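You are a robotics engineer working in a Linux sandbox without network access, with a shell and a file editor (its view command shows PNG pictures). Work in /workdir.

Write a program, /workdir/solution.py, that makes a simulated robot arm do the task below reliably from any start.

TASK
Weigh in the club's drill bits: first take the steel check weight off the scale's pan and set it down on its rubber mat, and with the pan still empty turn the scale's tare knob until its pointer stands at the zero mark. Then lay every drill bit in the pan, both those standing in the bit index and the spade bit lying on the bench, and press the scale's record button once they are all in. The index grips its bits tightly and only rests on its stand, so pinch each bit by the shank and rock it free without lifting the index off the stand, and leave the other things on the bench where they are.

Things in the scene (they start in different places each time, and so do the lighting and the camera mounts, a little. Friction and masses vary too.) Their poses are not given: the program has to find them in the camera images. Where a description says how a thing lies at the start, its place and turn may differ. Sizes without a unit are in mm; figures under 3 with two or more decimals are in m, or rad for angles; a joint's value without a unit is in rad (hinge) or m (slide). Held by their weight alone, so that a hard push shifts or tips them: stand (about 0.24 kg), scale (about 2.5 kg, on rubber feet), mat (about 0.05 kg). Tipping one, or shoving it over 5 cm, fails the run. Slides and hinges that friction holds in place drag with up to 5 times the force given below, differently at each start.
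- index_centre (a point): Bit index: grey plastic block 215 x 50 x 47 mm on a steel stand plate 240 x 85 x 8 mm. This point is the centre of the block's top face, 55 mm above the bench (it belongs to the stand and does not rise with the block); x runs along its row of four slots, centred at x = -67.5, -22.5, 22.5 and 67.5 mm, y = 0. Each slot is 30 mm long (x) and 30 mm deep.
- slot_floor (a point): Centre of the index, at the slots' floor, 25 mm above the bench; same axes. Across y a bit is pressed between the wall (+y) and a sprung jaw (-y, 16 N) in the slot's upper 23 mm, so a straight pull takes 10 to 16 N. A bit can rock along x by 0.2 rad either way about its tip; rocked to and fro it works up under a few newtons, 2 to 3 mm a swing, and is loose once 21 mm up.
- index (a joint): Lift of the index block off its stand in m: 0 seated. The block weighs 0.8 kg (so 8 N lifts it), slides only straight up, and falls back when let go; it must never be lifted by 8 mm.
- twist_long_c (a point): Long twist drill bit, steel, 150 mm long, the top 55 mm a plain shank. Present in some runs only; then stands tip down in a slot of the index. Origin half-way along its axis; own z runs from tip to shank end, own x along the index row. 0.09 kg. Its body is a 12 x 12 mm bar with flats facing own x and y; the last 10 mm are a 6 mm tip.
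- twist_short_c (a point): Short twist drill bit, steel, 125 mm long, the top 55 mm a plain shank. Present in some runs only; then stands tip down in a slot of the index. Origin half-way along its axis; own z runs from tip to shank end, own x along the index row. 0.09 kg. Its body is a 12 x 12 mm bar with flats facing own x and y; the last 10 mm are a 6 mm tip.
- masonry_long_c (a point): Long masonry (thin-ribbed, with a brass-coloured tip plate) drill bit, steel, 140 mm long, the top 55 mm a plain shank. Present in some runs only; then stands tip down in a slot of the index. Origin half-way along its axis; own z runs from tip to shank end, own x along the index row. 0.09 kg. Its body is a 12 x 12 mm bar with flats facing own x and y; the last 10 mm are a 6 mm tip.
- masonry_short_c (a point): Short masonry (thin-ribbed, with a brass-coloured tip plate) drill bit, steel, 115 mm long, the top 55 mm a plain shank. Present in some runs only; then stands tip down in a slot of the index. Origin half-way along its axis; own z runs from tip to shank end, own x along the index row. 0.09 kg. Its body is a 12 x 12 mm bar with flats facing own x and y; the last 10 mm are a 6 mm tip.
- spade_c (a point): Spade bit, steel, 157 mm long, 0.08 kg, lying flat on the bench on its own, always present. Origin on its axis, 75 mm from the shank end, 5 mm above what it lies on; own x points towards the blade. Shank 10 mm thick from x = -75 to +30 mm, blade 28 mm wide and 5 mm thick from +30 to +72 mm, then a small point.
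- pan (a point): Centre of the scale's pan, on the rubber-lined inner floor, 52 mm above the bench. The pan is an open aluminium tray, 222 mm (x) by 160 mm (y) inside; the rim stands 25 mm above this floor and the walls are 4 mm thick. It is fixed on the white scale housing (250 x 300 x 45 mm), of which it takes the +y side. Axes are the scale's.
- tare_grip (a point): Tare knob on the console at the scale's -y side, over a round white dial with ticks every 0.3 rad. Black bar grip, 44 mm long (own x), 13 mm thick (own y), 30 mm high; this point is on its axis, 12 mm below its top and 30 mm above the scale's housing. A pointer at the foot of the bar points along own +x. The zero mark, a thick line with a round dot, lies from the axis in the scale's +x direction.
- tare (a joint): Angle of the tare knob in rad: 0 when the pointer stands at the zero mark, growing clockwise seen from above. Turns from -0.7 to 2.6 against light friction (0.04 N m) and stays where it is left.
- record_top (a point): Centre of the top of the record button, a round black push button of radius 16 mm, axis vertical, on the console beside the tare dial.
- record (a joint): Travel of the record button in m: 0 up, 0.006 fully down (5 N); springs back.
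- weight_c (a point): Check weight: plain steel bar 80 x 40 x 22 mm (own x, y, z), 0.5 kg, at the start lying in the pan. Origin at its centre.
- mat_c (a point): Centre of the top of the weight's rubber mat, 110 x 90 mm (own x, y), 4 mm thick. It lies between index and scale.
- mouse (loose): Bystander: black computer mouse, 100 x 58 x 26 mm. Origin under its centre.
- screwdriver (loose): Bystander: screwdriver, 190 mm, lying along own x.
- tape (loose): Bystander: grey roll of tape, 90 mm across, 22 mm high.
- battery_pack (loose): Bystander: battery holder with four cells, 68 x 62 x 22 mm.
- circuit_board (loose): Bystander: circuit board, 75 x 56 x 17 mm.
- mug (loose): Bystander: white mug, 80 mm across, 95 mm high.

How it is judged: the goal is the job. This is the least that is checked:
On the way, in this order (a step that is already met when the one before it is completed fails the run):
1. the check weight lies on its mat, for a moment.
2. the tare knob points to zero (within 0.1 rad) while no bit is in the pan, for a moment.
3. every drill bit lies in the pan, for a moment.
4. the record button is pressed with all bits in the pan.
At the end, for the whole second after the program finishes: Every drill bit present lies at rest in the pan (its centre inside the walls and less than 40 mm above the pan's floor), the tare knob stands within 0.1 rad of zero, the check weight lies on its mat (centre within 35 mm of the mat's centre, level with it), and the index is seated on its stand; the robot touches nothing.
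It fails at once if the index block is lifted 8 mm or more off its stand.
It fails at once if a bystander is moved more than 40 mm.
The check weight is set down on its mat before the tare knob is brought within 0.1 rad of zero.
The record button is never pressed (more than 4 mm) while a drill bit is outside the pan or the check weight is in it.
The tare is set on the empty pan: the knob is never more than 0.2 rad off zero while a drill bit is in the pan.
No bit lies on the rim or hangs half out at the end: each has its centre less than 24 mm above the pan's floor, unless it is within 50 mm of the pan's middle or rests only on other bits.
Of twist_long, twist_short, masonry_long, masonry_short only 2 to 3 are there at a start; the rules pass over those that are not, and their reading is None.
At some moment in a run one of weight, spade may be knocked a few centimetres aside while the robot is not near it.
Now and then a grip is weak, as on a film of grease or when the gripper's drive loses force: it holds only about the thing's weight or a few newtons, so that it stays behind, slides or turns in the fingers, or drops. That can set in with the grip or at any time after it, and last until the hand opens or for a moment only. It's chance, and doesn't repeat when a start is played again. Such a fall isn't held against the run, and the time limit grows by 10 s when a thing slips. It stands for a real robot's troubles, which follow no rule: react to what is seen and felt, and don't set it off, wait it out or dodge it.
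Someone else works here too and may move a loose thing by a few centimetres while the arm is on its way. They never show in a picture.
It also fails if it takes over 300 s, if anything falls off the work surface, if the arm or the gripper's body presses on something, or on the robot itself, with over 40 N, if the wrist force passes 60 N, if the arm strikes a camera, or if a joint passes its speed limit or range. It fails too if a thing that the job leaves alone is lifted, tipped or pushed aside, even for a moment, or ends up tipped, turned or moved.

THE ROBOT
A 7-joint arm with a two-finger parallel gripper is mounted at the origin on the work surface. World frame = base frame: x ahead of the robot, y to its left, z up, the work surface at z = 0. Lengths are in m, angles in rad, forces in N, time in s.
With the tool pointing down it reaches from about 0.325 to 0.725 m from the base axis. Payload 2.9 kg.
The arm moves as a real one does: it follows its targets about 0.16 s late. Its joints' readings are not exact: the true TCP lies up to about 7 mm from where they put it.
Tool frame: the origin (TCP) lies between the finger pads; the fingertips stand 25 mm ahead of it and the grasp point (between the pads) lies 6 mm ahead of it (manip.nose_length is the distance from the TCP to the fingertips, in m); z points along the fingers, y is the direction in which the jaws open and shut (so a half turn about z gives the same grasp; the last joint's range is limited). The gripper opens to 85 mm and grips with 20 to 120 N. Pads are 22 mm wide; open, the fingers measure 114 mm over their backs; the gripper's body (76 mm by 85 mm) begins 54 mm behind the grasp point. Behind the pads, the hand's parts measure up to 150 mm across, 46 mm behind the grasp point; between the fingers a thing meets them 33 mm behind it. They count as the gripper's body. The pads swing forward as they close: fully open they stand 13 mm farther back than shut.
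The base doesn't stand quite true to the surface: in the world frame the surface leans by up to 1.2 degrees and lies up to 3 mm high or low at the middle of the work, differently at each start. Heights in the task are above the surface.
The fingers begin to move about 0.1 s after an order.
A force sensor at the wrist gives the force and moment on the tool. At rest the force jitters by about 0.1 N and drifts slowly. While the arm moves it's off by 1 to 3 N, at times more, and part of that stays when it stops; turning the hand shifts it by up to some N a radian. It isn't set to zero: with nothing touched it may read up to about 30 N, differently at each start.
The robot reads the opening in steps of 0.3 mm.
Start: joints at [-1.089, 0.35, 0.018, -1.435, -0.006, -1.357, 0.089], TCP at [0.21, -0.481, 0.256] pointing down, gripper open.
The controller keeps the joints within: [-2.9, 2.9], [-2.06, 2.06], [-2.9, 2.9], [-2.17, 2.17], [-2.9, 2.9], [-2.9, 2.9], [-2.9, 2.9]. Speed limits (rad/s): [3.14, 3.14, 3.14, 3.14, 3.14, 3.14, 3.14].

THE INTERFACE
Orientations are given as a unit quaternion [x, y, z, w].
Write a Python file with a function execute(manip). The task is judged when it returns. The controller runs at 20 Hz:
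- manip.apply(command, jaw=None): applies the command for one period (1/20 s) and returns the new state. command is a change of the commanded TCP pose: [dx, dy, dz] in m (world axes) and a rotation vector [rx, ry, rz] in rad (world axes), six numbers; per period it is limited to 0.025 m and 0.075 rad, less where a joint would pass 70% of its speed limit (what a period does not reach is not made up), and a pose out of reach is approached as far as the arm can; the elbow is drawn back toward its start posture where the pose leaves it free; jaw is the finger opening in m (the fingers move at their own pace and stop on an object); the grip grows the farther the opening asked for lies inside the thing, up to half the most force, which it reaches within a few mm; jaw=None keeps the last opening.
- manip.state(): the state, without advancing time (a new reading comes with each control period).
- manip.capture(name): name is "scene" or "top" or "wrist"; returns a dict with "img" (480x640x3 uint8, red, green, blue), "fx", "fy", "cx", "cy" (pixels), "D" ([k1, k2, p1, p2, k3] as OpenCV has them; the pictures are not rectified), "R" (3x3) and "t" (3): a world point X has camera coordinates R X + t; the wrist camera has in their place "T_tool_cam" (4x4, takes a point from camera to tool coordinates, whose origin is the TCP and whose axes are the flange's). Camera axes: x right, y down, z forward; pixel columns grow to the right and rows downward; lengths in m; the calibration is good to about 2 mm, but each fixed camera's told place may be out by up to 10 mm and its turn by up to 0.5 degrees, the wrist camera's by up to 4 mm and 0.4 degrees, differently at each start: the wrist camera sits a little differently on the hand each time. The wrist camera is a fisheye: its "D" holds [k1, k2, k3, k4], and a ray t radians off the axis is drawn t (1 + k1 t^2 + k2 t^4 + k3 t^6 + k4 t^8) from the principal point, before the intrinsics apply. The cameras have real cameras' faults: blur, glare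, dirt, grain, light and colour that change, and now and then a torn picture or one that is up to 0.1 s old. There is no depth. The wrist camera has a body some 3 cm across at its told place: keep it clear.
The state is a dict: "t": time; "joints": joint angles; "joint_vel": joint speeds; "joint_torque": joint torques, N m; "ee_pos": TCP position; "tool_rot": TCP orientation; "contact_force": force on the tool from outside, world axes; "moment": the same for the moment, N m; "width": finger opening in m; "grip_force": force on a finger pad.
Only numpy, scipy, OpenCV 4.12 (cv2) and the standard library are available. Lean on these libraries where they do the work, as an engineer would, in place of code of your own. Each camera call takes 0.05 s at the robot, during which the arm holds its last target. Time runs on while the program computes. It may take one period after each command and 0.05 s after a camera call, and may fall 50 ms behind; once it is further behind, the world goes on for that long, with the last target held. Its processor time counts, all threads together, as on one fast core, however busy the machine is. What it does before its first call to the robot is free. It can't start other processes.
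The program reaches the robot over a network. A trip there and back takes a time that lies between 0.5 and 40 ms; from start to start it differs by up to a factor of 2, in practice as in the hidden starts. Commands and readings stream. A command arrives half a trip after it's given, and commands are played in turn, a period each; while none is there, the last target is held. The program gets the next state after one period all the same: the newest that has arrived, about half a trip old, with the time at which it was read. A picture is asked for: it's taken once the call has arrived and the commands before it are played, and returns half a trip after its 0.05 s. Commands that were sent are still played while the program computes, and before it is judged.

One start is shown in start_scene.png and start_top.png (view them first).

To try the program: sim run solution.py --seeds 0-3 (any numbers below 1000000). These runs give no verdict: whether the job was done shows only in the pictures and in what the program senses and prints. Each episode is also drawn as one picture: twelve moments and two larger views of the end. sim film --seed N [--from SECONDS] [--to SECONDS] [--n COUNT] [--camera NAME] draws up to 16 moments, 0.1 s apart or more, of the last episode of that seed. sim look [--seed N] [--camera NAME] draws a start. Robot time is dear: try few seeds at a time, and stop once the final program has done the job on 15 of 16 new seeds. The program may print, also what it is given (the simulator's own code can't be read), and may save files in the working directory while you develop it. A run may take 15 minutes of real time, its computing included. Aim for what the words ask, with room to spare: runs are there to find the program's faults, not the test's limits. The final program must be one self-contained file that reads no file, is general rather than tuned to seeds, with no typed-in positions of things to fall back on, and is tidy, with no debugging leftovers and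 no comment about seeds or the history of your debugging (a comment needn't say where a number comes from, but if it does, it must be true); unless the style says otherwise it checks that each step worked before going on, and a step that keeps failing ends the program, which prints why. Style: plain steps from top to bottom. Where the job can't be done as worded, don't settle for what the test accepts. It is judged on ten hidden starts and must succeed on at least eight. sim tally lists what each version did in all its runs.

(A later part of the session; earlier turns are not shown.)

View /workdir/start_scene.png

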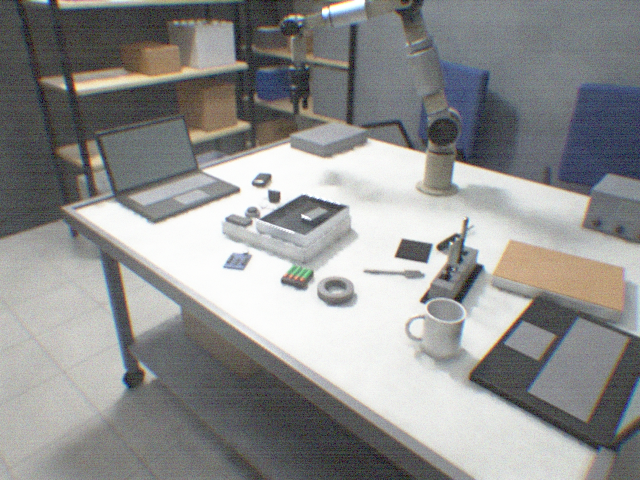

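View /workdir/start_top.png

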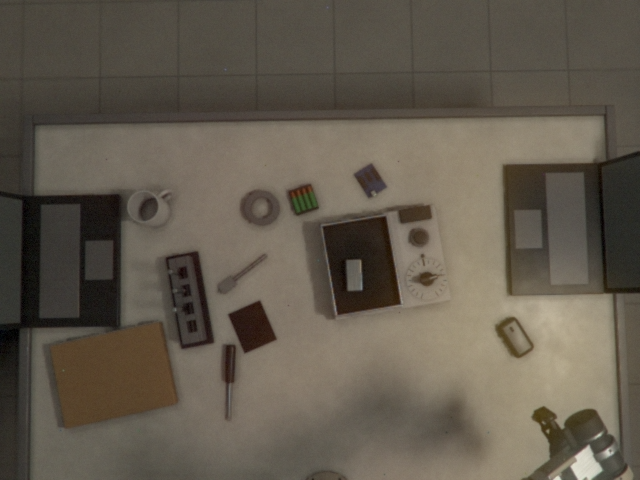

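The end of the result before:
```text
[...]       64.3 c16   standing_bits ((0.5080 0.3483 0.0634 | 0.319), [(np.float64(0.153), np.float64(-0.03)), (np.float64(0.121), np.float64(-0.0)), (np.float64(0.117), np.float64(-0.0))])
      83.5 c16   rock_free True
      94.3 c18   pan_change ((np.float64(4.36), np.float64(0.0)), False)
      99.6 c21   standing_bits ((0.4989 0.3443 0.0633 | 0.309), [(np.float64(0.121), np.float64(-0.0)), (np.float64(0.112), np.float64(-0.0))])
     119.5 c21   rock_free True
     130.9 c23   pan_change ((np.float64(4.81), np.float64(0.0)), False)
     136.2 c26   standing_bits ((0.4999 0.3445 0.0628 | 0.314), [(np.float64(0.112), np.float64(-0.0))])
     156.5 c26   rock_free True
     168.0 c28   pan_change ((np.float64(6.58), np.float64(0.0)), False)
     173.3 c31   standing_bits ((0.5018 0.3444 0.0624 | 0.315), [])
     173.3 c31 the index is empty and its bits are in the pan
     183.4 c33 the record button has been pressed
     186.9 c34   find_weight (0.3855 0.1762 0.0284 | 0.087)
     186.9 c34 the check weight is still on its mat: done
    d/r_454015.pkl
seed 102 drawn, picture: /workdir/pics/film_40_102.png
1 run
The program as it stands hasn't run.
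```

```bash
cd /workdir && cat > fin.sh <<'E'
sim run solution.py --seeds $1 > fin_$1.txt
grep -v 'printed\| is on its\|is at zero\|is in the pan\|is empty\|been pressed\|drawn' fin_$1.txt | sed 's/peaks (.*limit)//'
sim tally | tail -1
python3 - $1 <<'P'
import sys,re,cv2,subprocess,numpy as np
rows=[]
for s,f in re.findall(r'seed (\d+) drawn, picture: (\S+)',open(f'fin_{sys.argv[1]}.txt').read()):
    i=cv2.imread(f)[675:]
    o=subprocess.run(f'sim film --seed {s} --n 2 --camera top',shell=True,capture_output=True,text=True).stdout
    t=cv2.imread(o.split()[-1],0).astype('f4'); a,b=t[70:400,60:540],t[70:400,660:1140]
    a=a*170/np.median(a);b=b*170/np.median(b)
    rows.append(np.hstack([i[:330,60:540],i[70:400,680:1160],np.clip(np.dstack([b,b,a]),0,255).astype('u1')]))
cv2.imwrite('m.png',np.vstack(rows))
P
E
sh fin.sh 110-113
```

View /workdir/m.png

```text
seed 110: ran (145.54 s, 1.98 s of it while the program computed)
  : {'wrist_N': 15.68, 'joint_speed': 0.45}; upsets: ['spade knocked at 57.6 s']
    the check weight is still on its mat: done
seed 111: ran (174.75 s, 1.98 s of it while the program computed)
  : {'wrist_N': 17.1, 'joint_speed': 0.58}; upsets: ['weight knocked at 20.0 s']
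    the check weight is still on its mat: done
seed 112: ran (218.92 s, 2.49 s of it while the program computed)
  : {'wrist_N': 19.53, 'joint_speed': 0.42}; upsets: ['weight knocked at 57.4 s']
    the check weight is still on its mat: done
seed 113: ran (183.67 s, 2.2 s of it while the program computed)
  : {'wrist_N': 16.78, 'joint_speed': 0.49}
    the check weight is still on its mat: done
4 run
version 19, solution.py as it stands: 4 runs, on seeds 110-113; peak wrist force 20 N, highest fall 0 mm, largest shift of a thing to be left alone 0 mm
```

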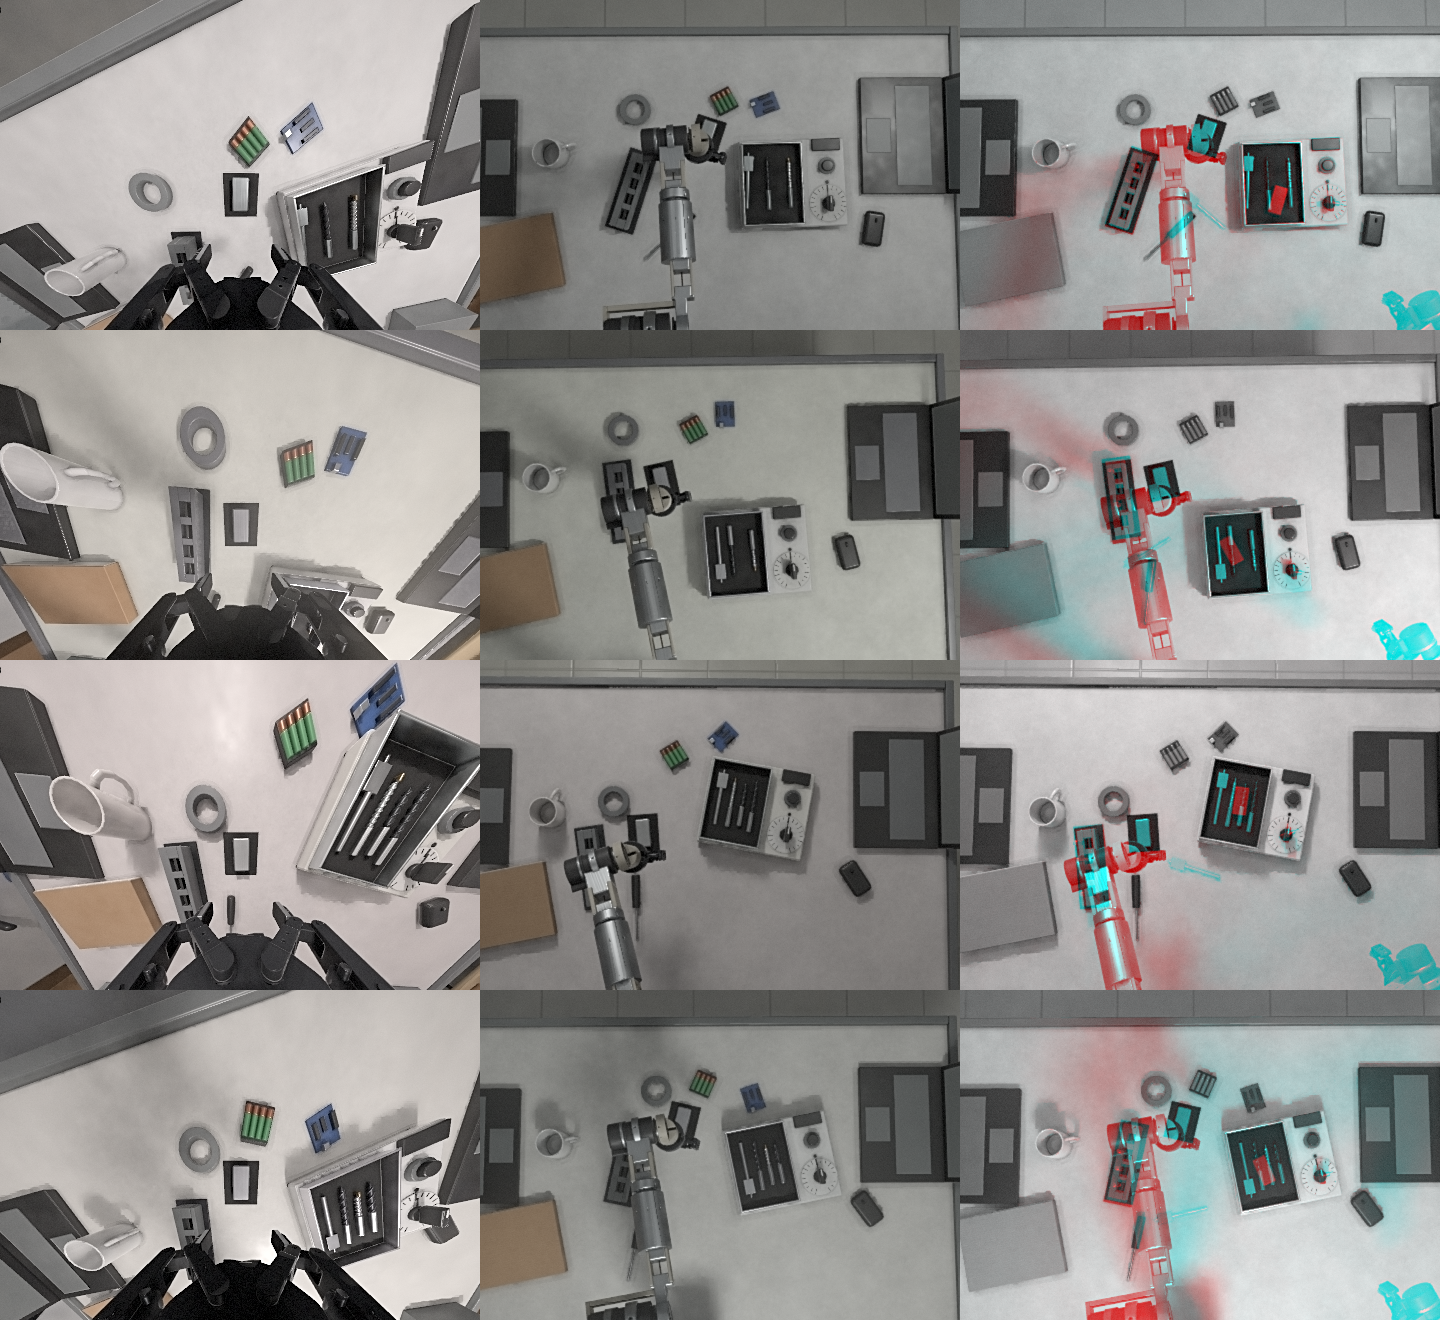

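```bash
cd /workdir && sh fin.sh 114-117
```

View /workdir/m.png

```text
seed 114: ran (217.7 s, 2.6 s of it while the program computed)
  : {'wrist_N': 18.24, 'joint_speed': 0.52}; upsets: ['weight knocked at 20.0 s']
    the check weight is still on its mat: done
seed 115: ran (175.69 s, 1.96 s of it while the program computed)
  : {'wrist_N': 15.32, 'joint_speed': 0.46}; upsets: ['weight knocked at 36.5 s']
    the check weight is still on its mat: done
seed 116: ran (178.65 s, 2.11 s of it while the program computed)
  : {'wrist_N': 15.46, 'joint_speed': 0.47}; upsets: ['spade knocked at 58.3 s']
    the check weight is still on its mat: done
seed 117: ran (163.61 s, 2.08 s of it while the program computed)
  : {'wrist_N': 17.96, 'joint_speed': 0.56}; upsets: ['mat was moved 29 mm at 12.4 s', 'weight knocked at 53.0 s']
    the check weight is still on its mat: done
4 run
version 19, solution.py as it stands: 8 runs, on seeds 110-117; peak wrist force 20 N, highest fall 1 mm, largest shift of a thing to be left alone 2 mm
```

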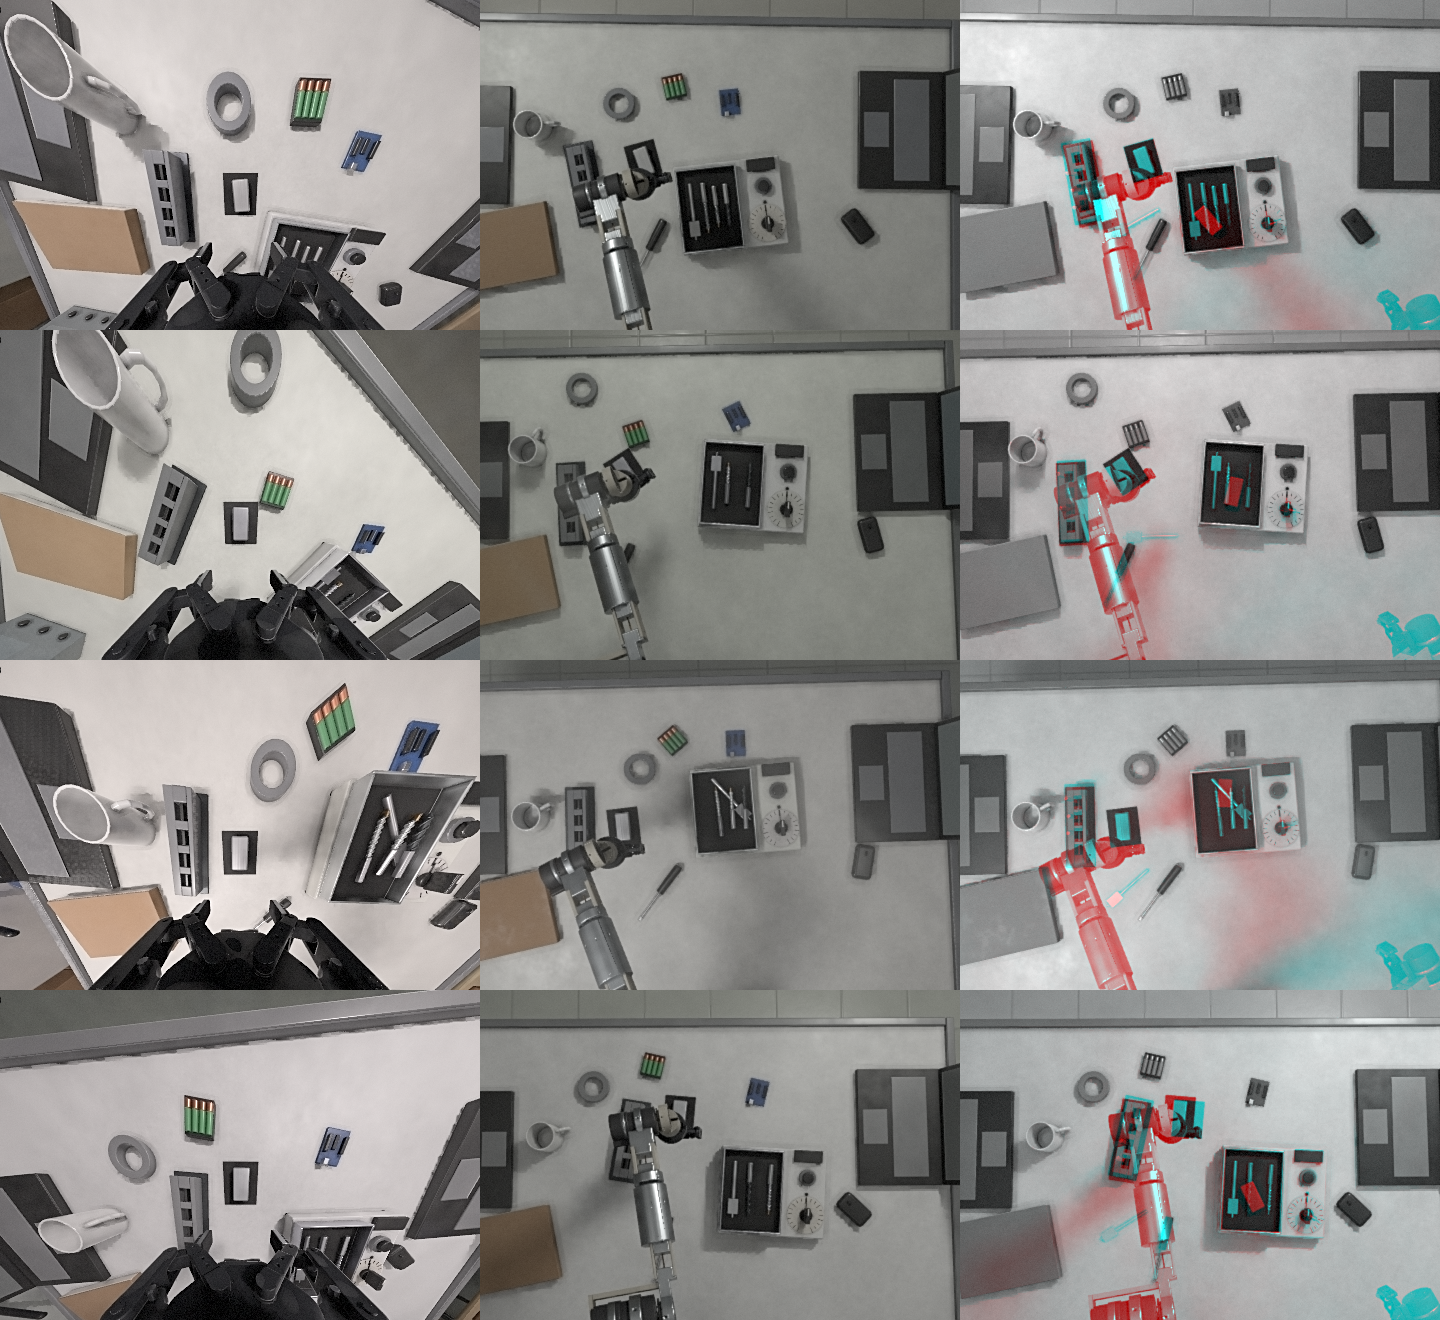

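```bash
cd /workdir && sim film --seed 116 --from 150 --to 165 --n 6 --camera wrist; sh fin.sh 118-121; cp $(ls -t pics/part_*_116.png | head -1) z.png
```

View /workdir/z.png

View /workdir/m.png

```text
picture: /workdir/pics/part_16_116.png
seed 118: ran (169.62 s, 2.23 s of it while the program computed)
  : {'wrist_N': 17.12, 'joint_speed': 0.42}; upsets: ['mat was moved 15 mm at 12.3 s', 'weight knocked at 25.1 s']
    the check weight is still on its mat: done
seed 119: ran (191.85 s, 2.17 s of it while the program computed)
  : {'wrist_N': 19.67, 'joint_speed': 0.45}; upsets: ['mat was moved 27 mm at 12.2 s', 'spade knocked at 62.5 s']
    the check weight is still on its mat: done
seed 120: ran (155.79 s, 2.19 s of it while the program computed)
  : {'wrist_N': 17.92, 'joint_speed': 0.57}
    the check weight is still on its mat: done
seed 121: ran (205.57 s, 2.23 s of it while the program computed)
  : {'wrist_N': 19.69, 'joint_speed': 0.39}; upsets: ['mat was moved 15 mm at 11.6 s', 'weight knocked at 62.5 s']
    the check weight is still on its mat: done
4 run
version 19, solution.py as it stands: 12 runs, on seeds 110-121; peak wrist force 20 N, highest fall 1 mm, largest shift of a thing to be left alone 2 mm
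```

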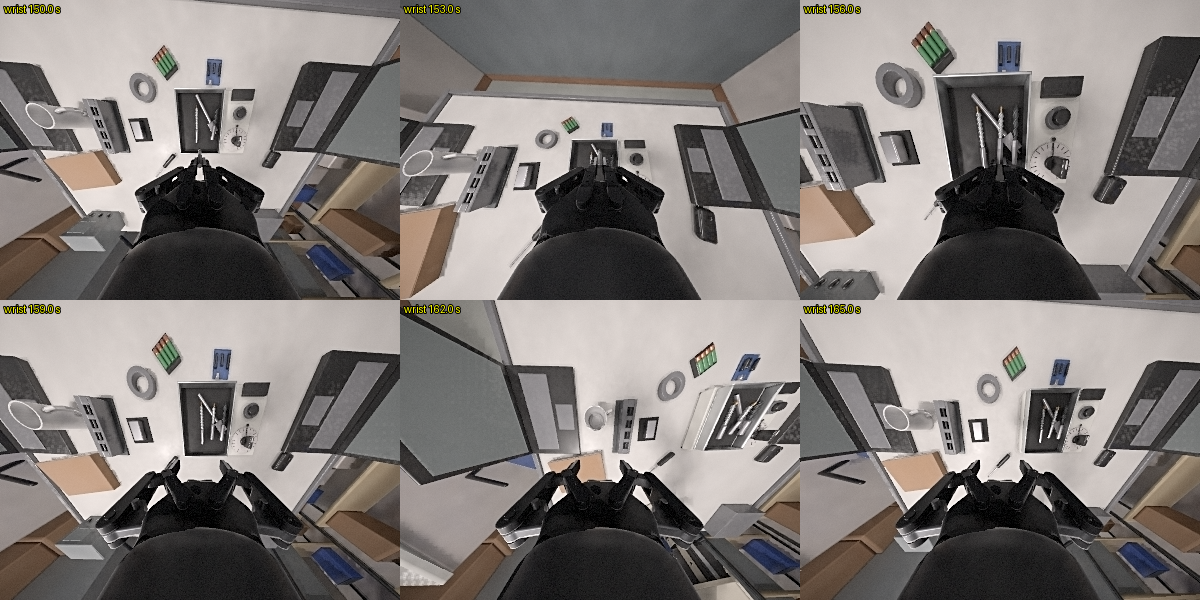

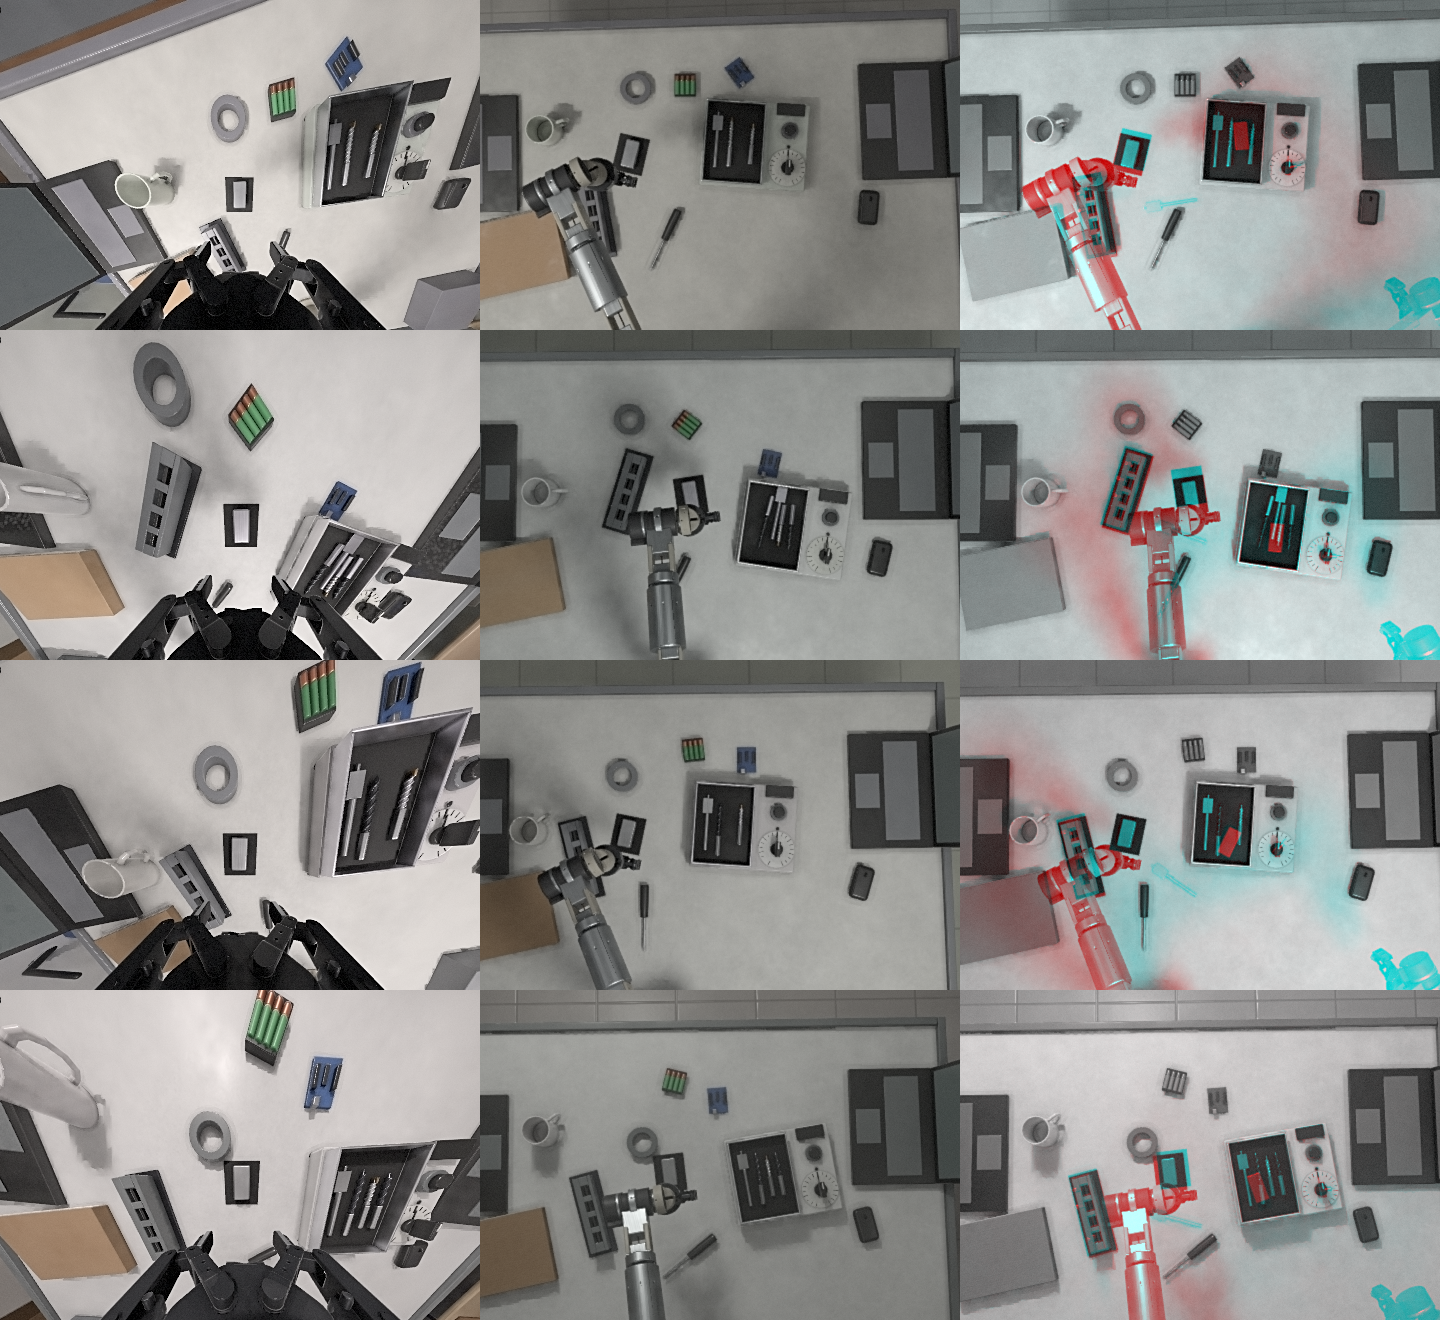

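```bash
cd /workdir && sh fin.sh 122-125
```

View /workdir/m.png

```text
seed 122: ran (183.39 s, 5.45 s of it while the program computed)
  : {'wrist_N': 15.38, 'joint_speed': 0.46}; upsets: ['mat was moved 25 mm at 12.2 s', 'spade knocked at 40.2 s']
    the check weight is still on its mat: done
seed 123: ran (225.58 s, 2.81 s of it while the program computed)
  : {'wrist_N': 18.48, 'joint_speed': 0.46}; upsets: ['mat was moved 18 mm at 3.9 s', 'spade knocked at 72.6 s']
    the check weight is still on its mat: done
seed 124: ran (178.17 s, 2.19 s of it while the program computed)
  : {'wrist_N': 21.65, 'joint_speed': 0.52}; upsets: ['spade knocked at 27.3 s']
    the check weight is still on its mat: done
seed 125: ran (181.24 s, 2.19 s of it while the program computed)
  : {'wrist_N': 16.83, 'joint_speed': 0.43}; upsets: ['mat was moved 32 mm at 12.1 s']
    the check weight is still on its mat: done
4 run
version 19, solution.py as it stands: 16 runs, on seeds 110-125; peak wrist force 22 N, highest fall 2 mm, largest shift of a thing to be left alone 2 mm
```

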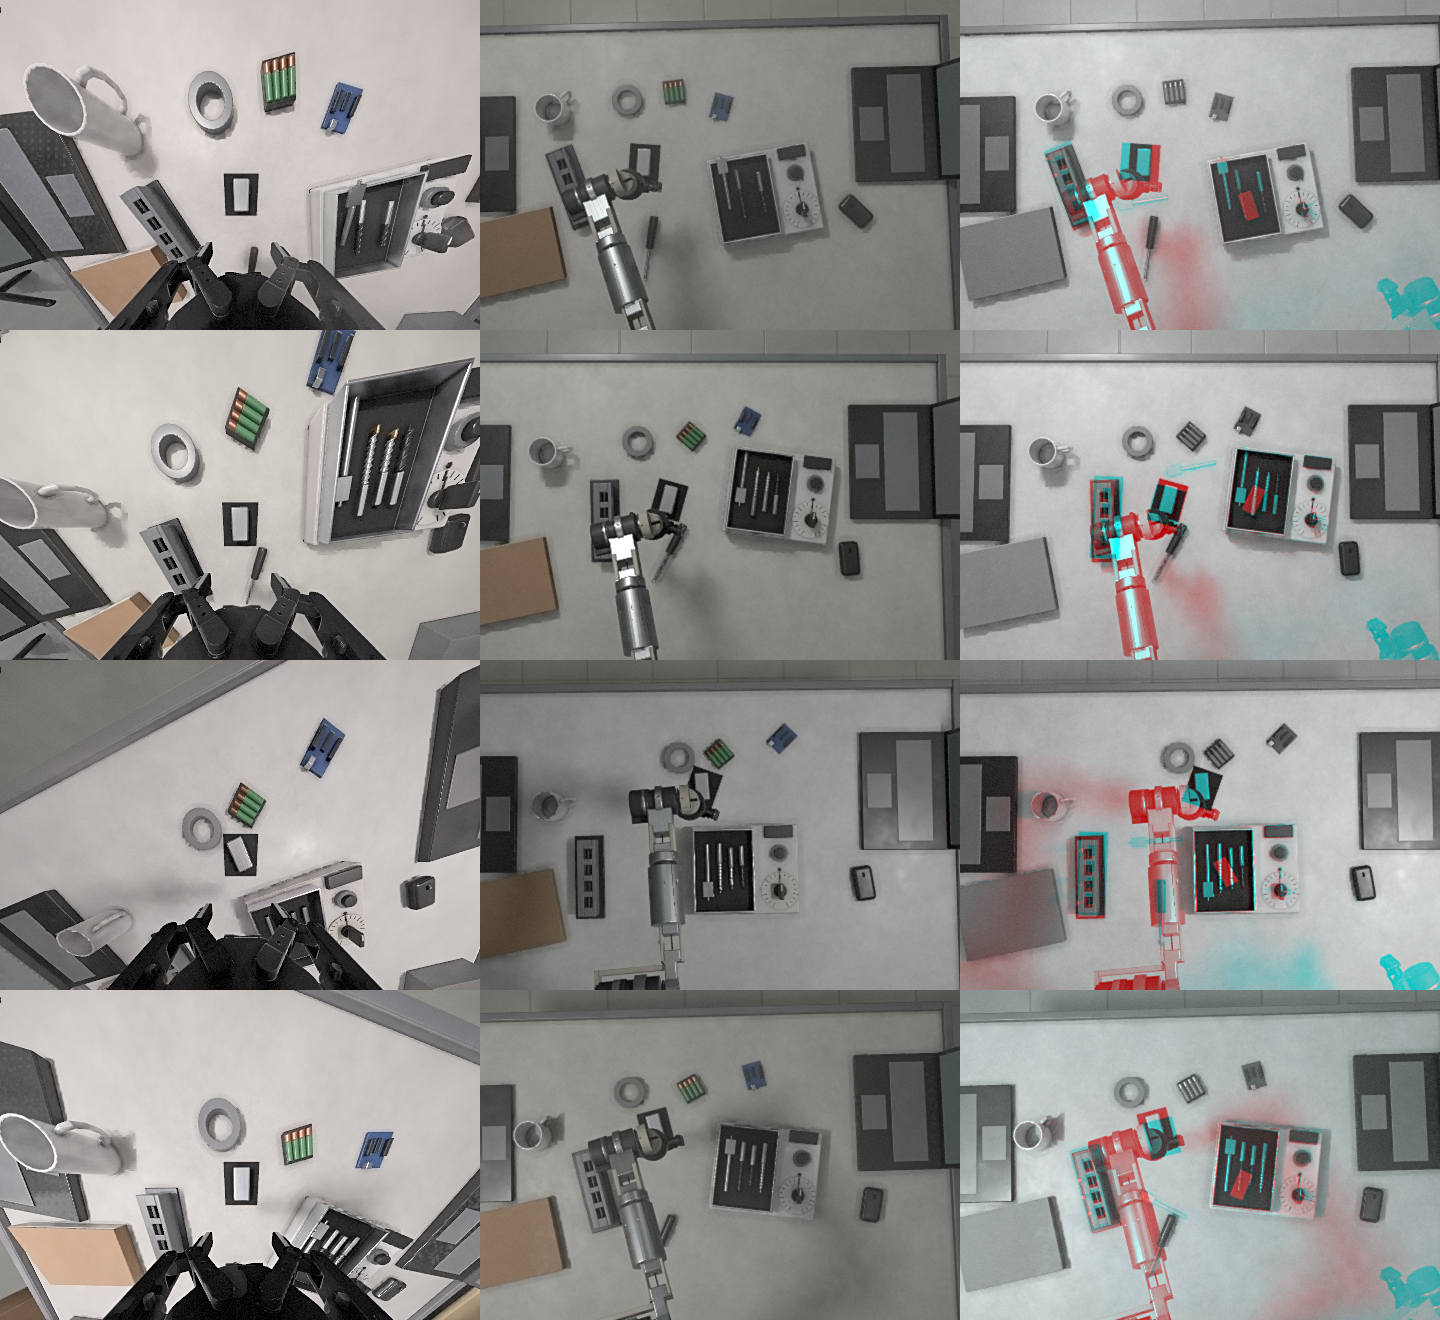

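```bash
cd /workdir && sim film --seed 122 --from 38 --to 71 --n 12 --camera wrist; cp $(ls -t pics/part_*_122.png | head -1) z.png; python3 -c "
import cv2,re
f=re.findall(r'seed 122 drawn, picture: (\S+)',open('fin_122-125.txt').read())[0]
i=cv2.imread(f)[675:]
cv2.imwrite('m.png',cv2.resize(i[150:290,350:530],None,fx=5,fy=5,interpolation=cv2.INTER_CUBIC))"
```

View /workdir/z.png

View /workdir/m.png

```text
picture: /workdir/pics/part_25_122.png
```

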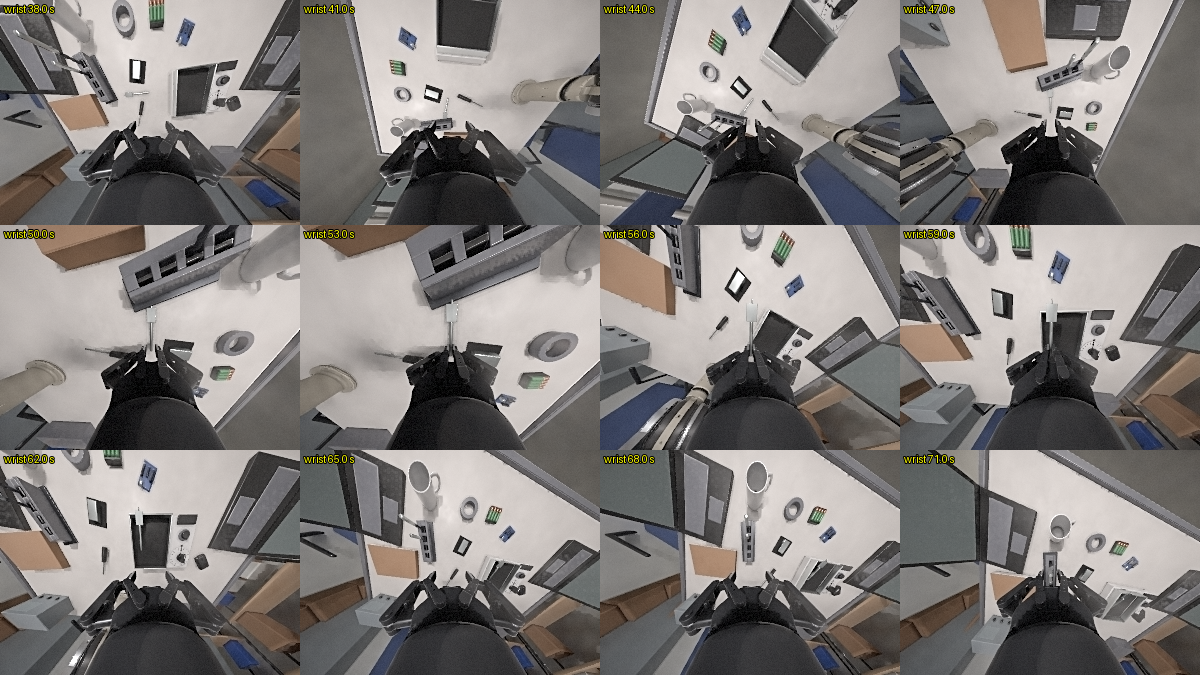

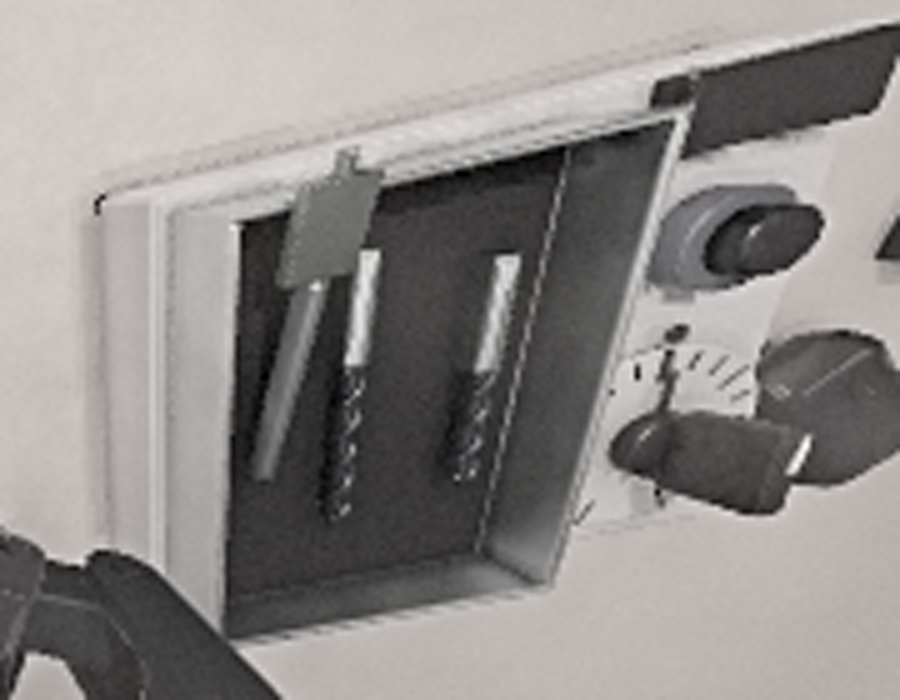

